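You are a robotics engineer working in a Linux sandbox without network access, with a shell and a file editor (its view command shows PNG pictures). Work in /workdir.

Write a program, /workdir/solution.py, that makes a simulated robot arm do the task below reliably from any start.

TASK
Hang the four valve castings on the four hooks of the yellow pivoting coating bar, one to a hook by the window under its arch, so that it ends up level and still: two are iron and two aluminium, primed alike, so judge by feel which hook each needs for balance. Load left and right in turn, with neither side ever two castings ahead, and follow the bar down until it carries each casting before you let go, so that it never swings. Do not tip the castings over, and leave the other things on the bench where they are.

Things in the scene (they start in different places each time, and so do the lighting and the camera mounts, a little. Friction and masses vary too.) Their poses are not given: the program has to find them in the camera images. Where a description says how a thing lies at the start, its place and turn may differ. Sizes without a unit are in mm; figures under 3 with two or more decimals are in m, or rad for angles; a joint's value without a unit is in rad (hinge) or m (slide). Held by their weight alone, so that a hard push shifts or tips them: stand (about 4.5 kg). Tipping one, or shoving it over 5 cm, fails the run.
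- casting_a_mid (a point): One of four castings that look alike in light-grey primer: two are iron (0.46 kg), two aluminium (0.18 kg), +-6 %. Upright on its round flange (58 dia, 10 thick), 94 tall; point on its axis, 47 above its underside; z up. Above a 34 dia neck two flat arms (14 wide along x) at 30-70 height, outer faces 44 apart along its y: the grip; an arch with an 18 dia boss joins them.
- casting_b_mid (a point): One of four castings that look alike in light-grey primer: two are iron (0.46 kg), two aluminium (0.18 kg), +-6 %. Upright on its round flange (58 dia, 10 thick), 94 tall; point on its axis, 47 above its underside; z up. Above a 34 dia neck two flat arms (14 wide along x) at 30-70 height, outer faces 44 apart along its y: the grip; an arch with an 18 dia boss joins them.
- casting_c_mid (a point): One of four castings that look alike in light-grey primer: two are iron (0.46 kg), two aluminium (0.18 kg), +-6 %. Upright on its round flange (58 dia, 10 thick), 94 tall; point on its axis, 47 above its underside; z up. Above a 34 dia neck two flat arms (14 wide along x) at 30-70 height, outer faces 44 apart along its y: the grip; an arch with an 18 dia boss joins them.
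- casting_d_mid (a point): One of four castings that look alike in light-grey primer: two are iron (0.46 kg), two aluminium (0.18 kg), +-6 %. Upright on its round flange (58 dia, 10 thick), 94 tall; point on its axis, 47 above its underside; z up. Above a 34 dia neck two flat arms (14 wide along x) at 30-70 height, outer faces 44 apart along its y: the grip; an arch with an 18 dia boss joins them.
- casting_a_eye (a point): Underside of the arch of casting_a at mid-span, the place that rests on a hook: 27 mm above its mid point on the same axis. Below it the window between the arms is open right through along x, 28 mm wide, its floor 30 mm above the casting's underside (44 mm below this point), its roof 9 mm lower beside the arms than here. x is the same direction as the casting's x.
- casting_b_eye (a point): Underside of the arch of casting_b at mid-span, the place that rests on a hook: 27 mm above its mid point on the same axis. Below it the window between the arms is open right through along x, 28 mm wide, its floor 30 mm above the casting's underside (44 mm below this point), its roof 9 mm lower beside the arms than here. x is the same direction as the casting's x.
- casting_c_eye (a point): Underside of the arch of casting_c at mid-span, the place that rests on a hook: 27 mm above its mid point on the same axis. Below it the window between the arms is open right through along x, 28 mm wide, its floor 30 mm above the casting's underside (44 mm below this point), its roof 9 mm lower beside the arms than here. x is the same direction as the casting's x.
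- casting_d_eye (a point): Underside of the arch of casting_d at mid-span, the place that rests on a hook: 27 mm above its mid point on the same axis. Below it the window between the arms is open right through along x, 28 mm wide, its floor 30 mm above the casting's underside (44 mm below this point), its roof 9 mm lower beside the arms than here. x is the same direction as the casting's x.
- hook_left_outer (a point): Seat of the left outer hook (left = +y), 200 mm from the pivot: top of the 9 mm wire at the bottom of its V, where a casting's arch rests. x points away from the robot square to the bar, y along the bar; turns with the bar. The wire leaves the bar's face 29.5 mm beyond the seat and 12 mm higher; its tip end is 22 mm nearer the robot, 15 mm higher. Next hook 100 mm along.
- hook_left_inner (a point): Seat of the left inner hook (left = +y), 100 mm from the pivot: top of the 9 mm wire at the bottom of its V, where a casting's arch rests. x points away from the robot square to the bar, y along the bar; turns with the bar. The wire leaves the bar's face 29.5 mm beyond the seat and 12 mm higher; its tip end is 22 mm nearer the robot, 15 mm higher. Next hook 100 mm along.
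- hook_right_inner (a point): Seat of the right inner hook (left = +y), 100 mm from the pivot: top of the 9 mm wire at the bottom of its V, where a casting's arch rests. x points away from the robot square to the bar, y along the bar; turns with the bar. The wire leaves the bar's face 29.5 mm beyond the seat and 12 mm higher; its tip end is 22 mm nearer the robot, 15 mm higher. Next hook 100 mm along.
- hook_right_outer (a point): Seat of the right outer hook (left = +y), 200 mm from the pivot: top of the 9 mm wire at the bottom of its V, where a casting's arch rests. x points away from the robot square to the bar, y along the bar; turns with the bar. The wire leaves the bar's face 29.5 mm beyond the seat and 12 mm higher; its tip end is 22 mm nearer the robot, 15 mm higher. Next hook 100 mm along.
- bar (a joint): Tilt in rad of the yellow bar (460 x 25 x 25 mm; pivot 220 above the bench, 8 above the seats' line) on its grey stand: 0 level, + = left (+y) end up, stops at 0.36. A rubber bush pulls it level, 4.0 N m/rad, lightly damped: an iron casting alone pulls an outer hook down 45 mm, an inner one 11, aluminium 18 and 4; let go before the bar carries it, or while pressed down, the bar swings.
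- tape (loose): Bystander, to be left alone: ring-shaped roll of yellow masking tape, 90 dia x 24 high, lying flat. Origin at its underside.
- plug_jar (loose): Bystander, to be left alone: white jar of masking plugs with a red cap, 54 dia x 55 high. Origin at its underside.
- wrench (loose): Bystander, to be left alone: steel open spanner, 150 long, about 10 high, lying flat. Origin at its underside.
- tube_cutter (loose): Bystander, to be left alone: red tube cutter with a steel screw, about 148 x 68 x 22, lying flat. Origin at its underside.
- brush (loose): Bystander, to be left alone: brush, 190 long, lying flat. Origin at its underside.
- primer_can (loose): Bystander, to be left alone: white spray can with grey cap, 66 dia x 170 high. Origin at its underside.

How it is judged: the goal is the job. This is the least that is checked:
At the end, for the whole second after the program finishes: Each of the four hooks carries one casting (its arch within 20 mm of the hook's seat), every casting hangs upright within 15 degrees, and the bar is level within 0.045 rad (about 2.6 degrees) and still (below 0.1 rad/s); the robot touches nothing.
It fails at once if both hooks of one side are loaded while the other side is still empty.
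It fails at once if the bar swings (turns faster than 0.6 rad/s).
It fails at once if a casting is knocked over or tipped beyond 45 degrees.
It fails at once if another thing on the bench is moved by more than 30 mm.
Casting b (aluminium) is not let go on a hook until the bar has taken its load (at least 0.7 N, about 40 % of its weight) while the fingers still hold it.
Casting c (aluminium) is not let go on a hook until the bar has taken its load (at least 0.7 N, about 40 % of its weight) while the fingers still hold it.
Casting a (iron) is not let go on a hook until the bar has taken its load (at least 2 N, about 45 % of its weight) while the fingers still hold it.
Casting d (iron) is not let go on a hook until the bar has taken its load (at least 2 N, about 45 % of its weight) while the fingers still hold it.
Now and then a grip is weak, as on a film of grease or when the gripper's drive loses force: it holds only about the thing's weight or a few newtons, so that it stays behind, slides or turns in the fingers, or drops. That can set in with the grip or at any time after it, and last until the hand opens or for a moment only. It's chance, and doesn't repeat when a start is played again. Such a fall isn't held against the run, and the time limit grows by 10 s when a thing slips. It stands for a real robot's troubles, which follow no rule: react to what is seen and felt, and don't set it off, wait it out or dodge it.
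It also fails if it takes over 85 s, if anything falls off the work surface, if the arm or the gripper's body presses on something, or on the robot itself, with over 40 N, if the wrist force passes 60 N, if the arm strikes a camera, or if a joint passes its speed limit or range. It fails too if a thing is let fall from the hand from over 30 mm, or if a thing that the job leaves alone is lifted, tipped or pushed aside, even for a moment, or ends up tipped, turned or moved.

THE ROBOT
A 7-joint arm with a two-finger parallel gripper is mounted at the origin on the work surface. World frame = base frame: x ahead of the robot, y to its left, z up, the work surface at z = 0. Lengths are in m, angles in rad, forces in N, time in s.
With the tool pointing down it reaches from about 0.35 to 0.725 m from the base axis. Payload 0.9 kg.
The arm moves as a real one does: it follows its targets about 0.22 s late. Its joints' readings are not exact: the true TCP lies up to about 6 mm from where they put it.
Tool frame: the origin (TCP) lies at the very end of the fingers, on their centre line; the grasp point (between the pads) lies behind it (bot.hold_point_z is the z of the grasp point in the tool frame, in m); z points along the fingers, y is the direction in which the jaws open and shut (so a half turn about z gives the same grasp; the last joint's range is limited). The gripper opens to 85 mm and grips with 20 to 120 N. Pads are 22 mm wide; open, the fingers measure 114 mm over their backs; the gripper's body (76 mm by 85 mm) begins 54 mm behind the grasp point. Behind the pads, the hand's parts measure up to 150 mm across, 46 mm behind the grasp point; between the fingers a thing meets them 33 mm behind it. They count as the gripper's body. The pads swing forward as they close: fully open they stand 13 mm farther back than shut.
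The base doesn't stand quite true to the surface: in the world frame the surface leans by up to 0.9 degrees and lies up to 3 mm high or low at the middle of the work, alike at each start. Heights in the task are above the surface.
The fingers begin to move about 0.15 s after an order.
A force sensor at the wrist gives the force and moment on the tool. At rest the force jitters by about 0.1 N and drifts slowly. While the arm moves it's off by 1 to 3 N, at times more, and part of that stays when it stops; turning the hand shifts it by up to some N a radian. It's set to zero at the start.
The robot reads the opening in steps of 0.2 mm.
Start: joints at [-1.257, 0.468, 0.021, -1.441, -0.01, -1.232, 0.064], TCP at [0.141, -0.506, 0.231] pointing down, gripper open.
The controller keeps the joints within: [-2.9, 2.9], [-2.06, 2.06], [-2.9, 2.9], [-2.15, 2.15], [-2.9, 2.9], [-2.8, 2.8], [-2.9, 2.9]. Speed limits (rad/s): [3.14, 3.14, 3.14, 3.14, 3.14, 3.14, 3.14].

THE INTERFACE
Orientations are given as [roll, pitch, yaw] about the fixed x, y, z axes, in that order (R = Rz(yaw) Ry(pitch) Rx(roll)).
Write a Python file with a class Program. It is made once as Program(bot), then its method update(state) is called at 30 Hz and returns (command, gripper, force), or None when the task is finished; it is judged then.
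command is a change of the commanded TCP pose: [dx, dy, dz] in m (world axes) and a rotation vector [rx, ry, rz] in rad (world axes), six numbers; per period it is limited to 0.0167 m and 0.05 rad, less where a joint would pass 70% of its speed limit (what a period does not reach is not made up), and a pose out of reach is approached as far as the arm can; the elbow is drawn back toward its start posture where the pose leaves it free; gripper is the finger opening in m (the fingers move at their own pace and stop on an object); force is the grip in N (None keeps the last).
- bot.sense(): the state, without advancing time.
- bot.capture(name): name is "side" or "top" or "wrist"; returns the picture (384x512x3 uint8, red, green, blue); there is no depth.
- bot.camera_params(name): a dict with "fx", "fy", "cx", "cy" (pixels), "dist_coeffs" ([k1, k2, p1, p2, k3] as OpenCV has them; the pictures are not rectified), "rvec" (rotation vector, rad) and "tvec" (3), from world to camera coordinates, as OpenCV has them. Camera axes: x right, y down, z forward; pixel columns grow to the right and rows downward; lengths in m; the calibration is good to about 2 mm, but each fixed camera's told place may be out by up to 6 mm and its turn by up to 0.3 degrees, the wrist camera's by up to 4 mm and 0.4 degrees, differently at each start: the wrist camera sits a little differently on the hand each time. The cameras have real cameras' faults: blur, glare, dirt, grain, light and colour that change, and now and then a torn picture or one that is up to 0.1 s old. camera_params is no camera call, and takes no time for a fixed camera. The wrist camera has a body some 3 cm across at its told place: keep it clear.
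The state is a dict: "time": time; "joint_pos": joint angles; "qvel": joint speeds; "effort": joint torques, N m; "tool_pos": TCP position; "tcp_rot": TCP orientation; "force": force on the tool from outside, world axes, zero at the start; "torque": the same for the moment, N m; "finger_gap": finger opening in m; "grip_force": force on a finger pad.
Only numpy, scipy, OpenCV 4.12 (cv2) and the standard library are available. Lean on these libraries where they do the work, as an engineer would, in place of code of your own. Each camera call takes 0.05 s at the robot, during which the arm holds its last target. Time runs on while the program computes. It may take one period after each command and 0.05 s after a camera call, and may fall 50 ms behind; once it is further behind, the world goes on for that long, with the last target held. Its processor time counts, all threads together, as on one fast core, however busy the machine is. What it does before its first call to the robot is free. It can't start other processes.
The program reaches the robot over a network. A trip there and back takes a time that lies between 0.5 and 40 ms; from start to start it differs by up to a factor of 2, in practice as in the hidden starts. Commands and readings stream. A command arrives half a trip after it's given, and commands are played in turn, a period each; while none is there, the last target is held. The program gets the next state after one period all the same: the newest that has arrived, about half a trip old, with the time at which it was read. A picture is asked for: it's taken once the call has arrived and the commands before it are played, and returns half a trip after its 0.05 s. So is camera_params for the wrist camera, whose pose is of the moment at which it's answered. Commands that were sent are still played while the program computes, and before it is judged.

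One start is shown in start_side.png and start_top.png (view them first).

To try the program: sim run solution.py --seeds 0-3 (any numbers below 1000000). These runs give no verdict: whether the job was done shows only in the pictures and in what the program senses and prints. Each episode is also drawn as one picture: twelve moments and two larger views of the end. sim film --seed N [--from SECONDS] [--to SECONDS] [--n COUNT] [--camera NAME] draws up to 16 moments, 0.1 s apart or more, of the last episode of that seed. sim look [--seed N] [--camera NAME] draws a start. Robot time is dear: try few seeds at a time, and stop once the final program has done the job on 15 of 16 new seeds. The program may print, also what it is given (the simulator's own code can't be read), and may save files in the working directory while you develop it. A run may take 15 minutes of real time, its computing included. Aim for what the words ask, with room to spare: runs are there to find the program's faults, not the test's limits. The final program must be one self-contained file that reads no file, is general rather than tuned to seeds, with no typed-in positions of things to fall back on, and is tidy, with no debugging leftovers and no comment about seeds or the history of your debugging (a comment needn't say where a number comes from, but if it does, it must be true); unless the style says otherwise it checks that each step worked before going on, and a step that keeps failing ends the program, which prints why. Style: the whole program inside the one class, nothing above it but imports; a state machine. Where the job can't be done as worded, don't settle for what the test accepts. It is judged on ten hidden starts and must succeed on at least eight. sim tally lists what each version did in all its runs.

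View /workdir/start_side.png

View /workdir/start_top.png

```bash
cd /workdir; ls -la; sim --help; sim run --help; sim look --help; sim film --help; nproc; python3 -c "import cv2,scipy,sys;print(cv2.__version__,scipy.__version__,sys.version)"; python3 -c "import matplotlib"
```

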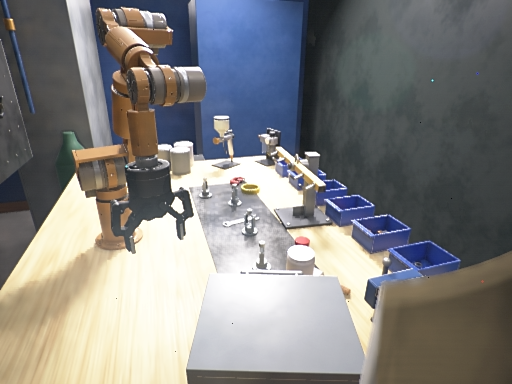

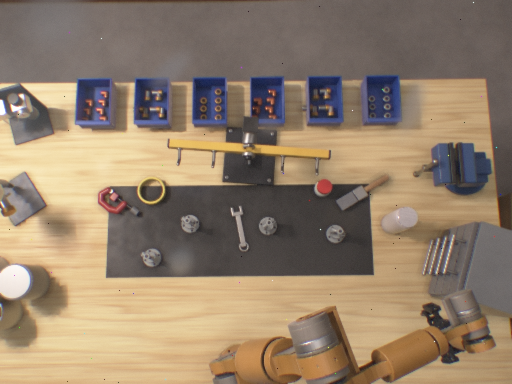

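```text
total 504
drwxr-xr-x  3 agent agent   4096 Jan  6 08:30 .
drwxr-xr-x 23 root  root    4096 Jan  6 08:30 ..
drwxr-xr-x  2 agent agent   4096 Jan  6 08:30 pics
-rw-r--r--  1 agent agent 233248 Jan  1  1970 start_side.png
-rw-r--r--  1 agent agent 269965 Jan  1  1970 start_top.png
usage: sim [-h] {run,look,film,tally} ...

positional arguments:
  {run,look,film,tally}

options:
  -h, --help            show this help message and exit
usage: sim run [-h] [--seeds SEEDS] [--film] program

positional arguments:
  program

options:
  -h, --help     show this help message and exit
  --seeds SEEDS
  --film
usage: sim look [-h] [--seed SEED] [--camera CAMERA]

options:
  -h, --help       show this help message and exit
  --seed SEED
  --camera CAMERA
usage: sim film [-h] [--seed SEED] [--from START] [--to STOP] [--n N]
                [--camera CAMERA]

options:
  -h, --help       show this help message and exit
  --seed SEED
  --from START
  --to STOP
  --n N
  --camera CAMERA
4
4.12.0 1.16.1 3.13.15 (main, Aug  5 2026, 12:25:43) [GCC 15.3.0]
Traceback (most recent call last):
  File "<string>", line 1, in <module>
    import matplotlib
ModuleNotFoundError: No module named 'matplotlib'
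```

```bash
cd /workdir; for s in 1 2 3 4; do sim look --seed $s --camera top; done; sim look --seed 1 --camera wrist; ls pics; sim tally
```

```text
picture: /workdir/pics/look_1.png
picture: /workdir/pics/look_2.png
picture: /workdir/pics/look_3.png
picture: /workdir/pics/look_4.png
picture: /workdir/pics/look_5.png
look_1.png
look_2.png
look_3.png
look_4.png
look_5.png
no runs yet
```

```bash
cd /workdir; python3 -c "
import cv2,numpy as np
im=[cv2.imread(f'pics/look_{i}.png') for i in range(1,6)]
print([i.shape for i in im])
cv2.imwrite('m.png',np.vstack([np.hstack(im[:2]),np.hstack(im[2:4])]))"
```

View /workdir/m.png

View /workdir/pics/look_5.png

```text
[(384, 512, 3), (384, 512, 3), (384, 512, 3), (384, 512, 3), (384, 512, 3)]
```

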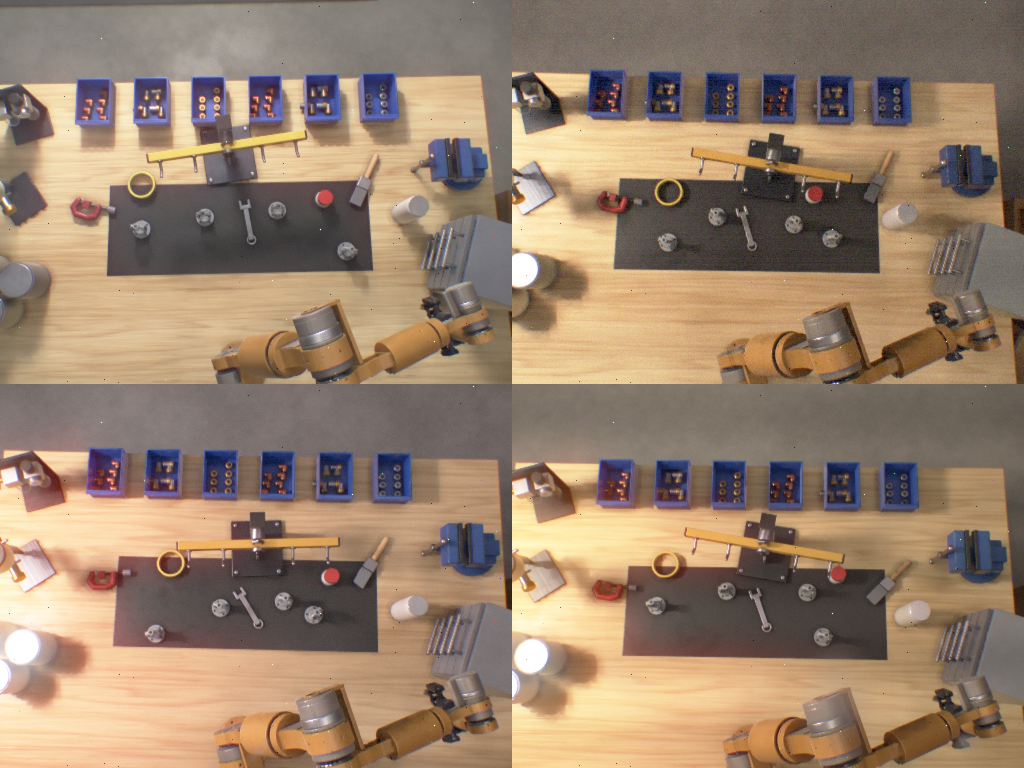

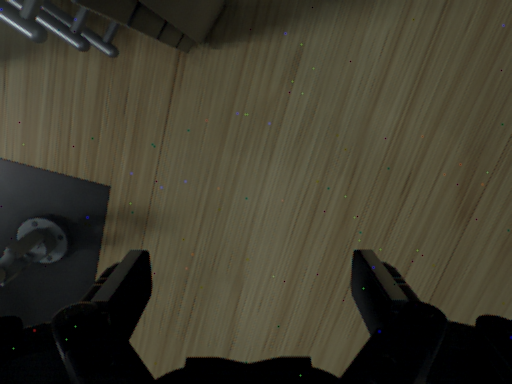

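```bash
cd /workdir; mkdir -p d; cat > probe.py <<'E'
import numpy as np, cv2
from scipy.spatial.transform import Rotation as Ro
np.set_printoptions(precision=4,suppress=True,linewidth=150)
class Program:
    def __init__(s,bot):
        s.bot=bot
        st=bot.sense(); print(st); print(bot.hold_point_z, [a for a in dir(bot) if a[0]!='_'])
        for n in ('top','side','wrist'):
            c=bot.camera_params(n); print(n,c)
            R=Ro.from_rotvec(c['rvec']).as_matrix(); p=-R.T@np.array(c['tvec']); print(p,R.T)
        Rt=Ro.from_euler('xyz',st['tcp_rot']).as_matrix()
        print(Rt); print('cam in tool',Rt.T@(p-st['tool_pos']),Rt.T@R.T)
    def update(s,st):
        return None
E
sim run probe.py --seeds 1
```

```text
seed 1: ran (1.31 s)
  peaks (forces smoothed over 0.04 s; joint_speed as a share of its limit): {'wrist_N': 0.05, 'joint_speed': 0.0}
  printed:
    {'time': 0.0, 'joint_pos': array([-1.2566,  0.469 ,  0.0206, -1.442 , -0.0097, -1.232 ,  0.0644]), 'qvel': array([-0.0021, -0.0004,  0.0031,  0.0072,  0.0011,  0.0018,  0.0016]), 'effort': array([  0.2434, -27.4227,  -0.8133,  10.5529,  -0.4607,   0.0147,   0.0047]), 'tool_pos': array([ 0.1409, -0.5054,  0.2307]), 'tcp_rot': array([-3.1415,  0.0013, -1.2989]), 'force': array([0., 0., 0.]), 'torque': array([ 0.0043, -0.0099,  0.0029]), 'grip_force': 0.0, 'finger_gap': 0.08536}
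    -0.0187 ['IKError', 'camera_params', 'capture', 'hold_point_z', 'sense']
    top {'fx': 483.84, 'fy': 483.84, 'cx': 248.38000000000002, 'cy': 198.14000000000001, 'dist_coeffs': array([0.0177, 0.    , 0.    , 0.    , 0.    ]), 'rvec': array([ 2.1106, -2.1537,  0.1859]), 'tvec': array([-0.0131,  0.5198,  1.5159])}
    [ 0.2521 -0.0181  1.5826] [[-0.0202 -0.985   0.1713]
     [-0.9998  0.0199 -0.0035]
     [ 0.0001 -0.1713 -0.9852]]
    side {'fx': 314.064, 'fy': 313.624, 'cx': 254.132, 'cy': 191.652, 'dist_coeffs': array([-0.0553,  0.0612, -0.0003,  0.0012, -0.0208]), 'rvec': array([ 1.9389, -0.3646,  0.195 ]), 'tvec': array([-0.481 ,  0.2037,  1.0685])}
    [ 0.1606 -1.0232  0.5845] [[ 0.9391 -0.1617  0.3033]
     [-0.342  -0.3528  0.871 ]
     [-0.0338 -0.9216 -0.3866]]
    wrist {'fx': 338.34666666666664, 'fy': 338.34666666666664, 'cx': 255.17999999999998, 'cy': 186.59333333333333, 'dist_coeffs': array([0.0232, 0.    , 0.    , 0.    , 0.    ]), 'rvec': array([-0.4151,  3.039 ,  0.4526]), 'tvec': array([0.0009, 0.4645, 0.5316])}
    [ 0.1622 -0.5769  0.373 ] [[-0.9633 -0.2563 -0.0794]
     [-0.2683  0.9216  0.2806]
     [ 0.0012  0.2916 -0.9565]]
    [[ 0.2685 -0.9633 -0.0003]
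     [-0.9633 -0.2685  0.0013]
     [-0.0013 -0.0001 -1.    ]]
    cam in tool [ 0.0744 -0.0013 -0.1424] [[-0.0002 -0.9569 -0.2903]
     [ 1.     -0.0006  0.0012]
     [-0.0013 -0.2903  0.9569]]
1 run
```

```bash
cd /workdir; cat > probe.py <<'E'
import numpy as np, cv2, pickle, glob, time
class Program:
    def __init__(s,bot):
        d={n:(bot.capture(n),bot.camera_params(n)) for n in ('top','side','wrist')}
        d['top2']=(bot.capture('top'),d['top'][1]); d['st']=bot.sense()
        k=time.time_ns(); pickle.dump(d,open(f'/workdir/d/start_{k}.pk','wb')); print(k)
    def update(s,st):
        return None
E
sim run probe.py --seeds 0-11 | grep -v peaks; ls d pics
```

```text
seed 0: ran (1.57 s)
  printed:
    1799224399794442732
seed 1: ran (1.56 s)
  printed:
    1799224398218714909
seed 2: ran (1.55 s)
  printed:
    1799224398206355100
seed 3: ran (1.55 s)
  printed:
    1799224398216173683
seed 4: ran (1.56 s)
  printed:
    1799224405075716641
seed 5: ran (1.55 s)
  printed:
    1799224407710225976
seed 6: ran (1.57 s)
  printed:
    1799224407327882034
seed 7: ran (1.55 s)
  printed:
    1799224408559887833
seed 8: ran (1.57 s)
  printed:
    1799224413613901347
seed 9: ran (1.55 s)
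  printed:
    1799224415610151289
seed 10: ran (1.54 s)
  printed:
    1799224416136752981
seed 11: ran (1.54 s)
  printed:
    1799224417001939684
12 run
d:
start_1799224398206355100.pk
start_1799224398216173683.pk
start_1799224398218714909.pk
start_1799224399794442732.pk
start_1799224405075716641.pk
start_1799224407327882034.pk
start_1799224407710225976.pk
start_1799224408559887833.pk
start_1799224413613901347.pk
start_1799224415610151289.pk
start_1799224416136752981.pk
start_1799224417001939684.pk

pics:
look_1.png
look_2.png
look_3.png
look_4.png
look_5.png
```

```bash
cd /workdir; cat > v1.py <<'E'
import numpy as np,cv2,pickle,glob
def ortho(im,c,z,res=0.002):
    xs=np.arange(0.80,0.25,-res); ys=np.arange(0.5,-0.5,-res)
    X,Y=np.meshgrid(xs,ys,indexing='ij'); P=np.stack([X,Y,0*X+z],-1).reshape(-1,3)
    K=np.array([[c['fx'],0,c['cx']],[0,c['fy'],c['cy']],[0,0,1]])
    uv=cv2.projectPoints(P,c['rvec'],c['tvec'],K,c['dist_coeffs'])[0].reshape(*X.shape,2).astype('f4')
    return cv2.remap(im,uv,None,cv2.INTER_CUBIC)
ims=[ortho(*pickle.load(open(f,'rb'))['top'],0.03)[...,::-1] for f in sorted(glob.glob('d/start*'))]
cv2.imwrite('m.png',np.vstack([np.hstack(ims[i:i+3]) for i in range(0,12,3)]))
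E
python3 v1.py
```

View /workdir/m.png

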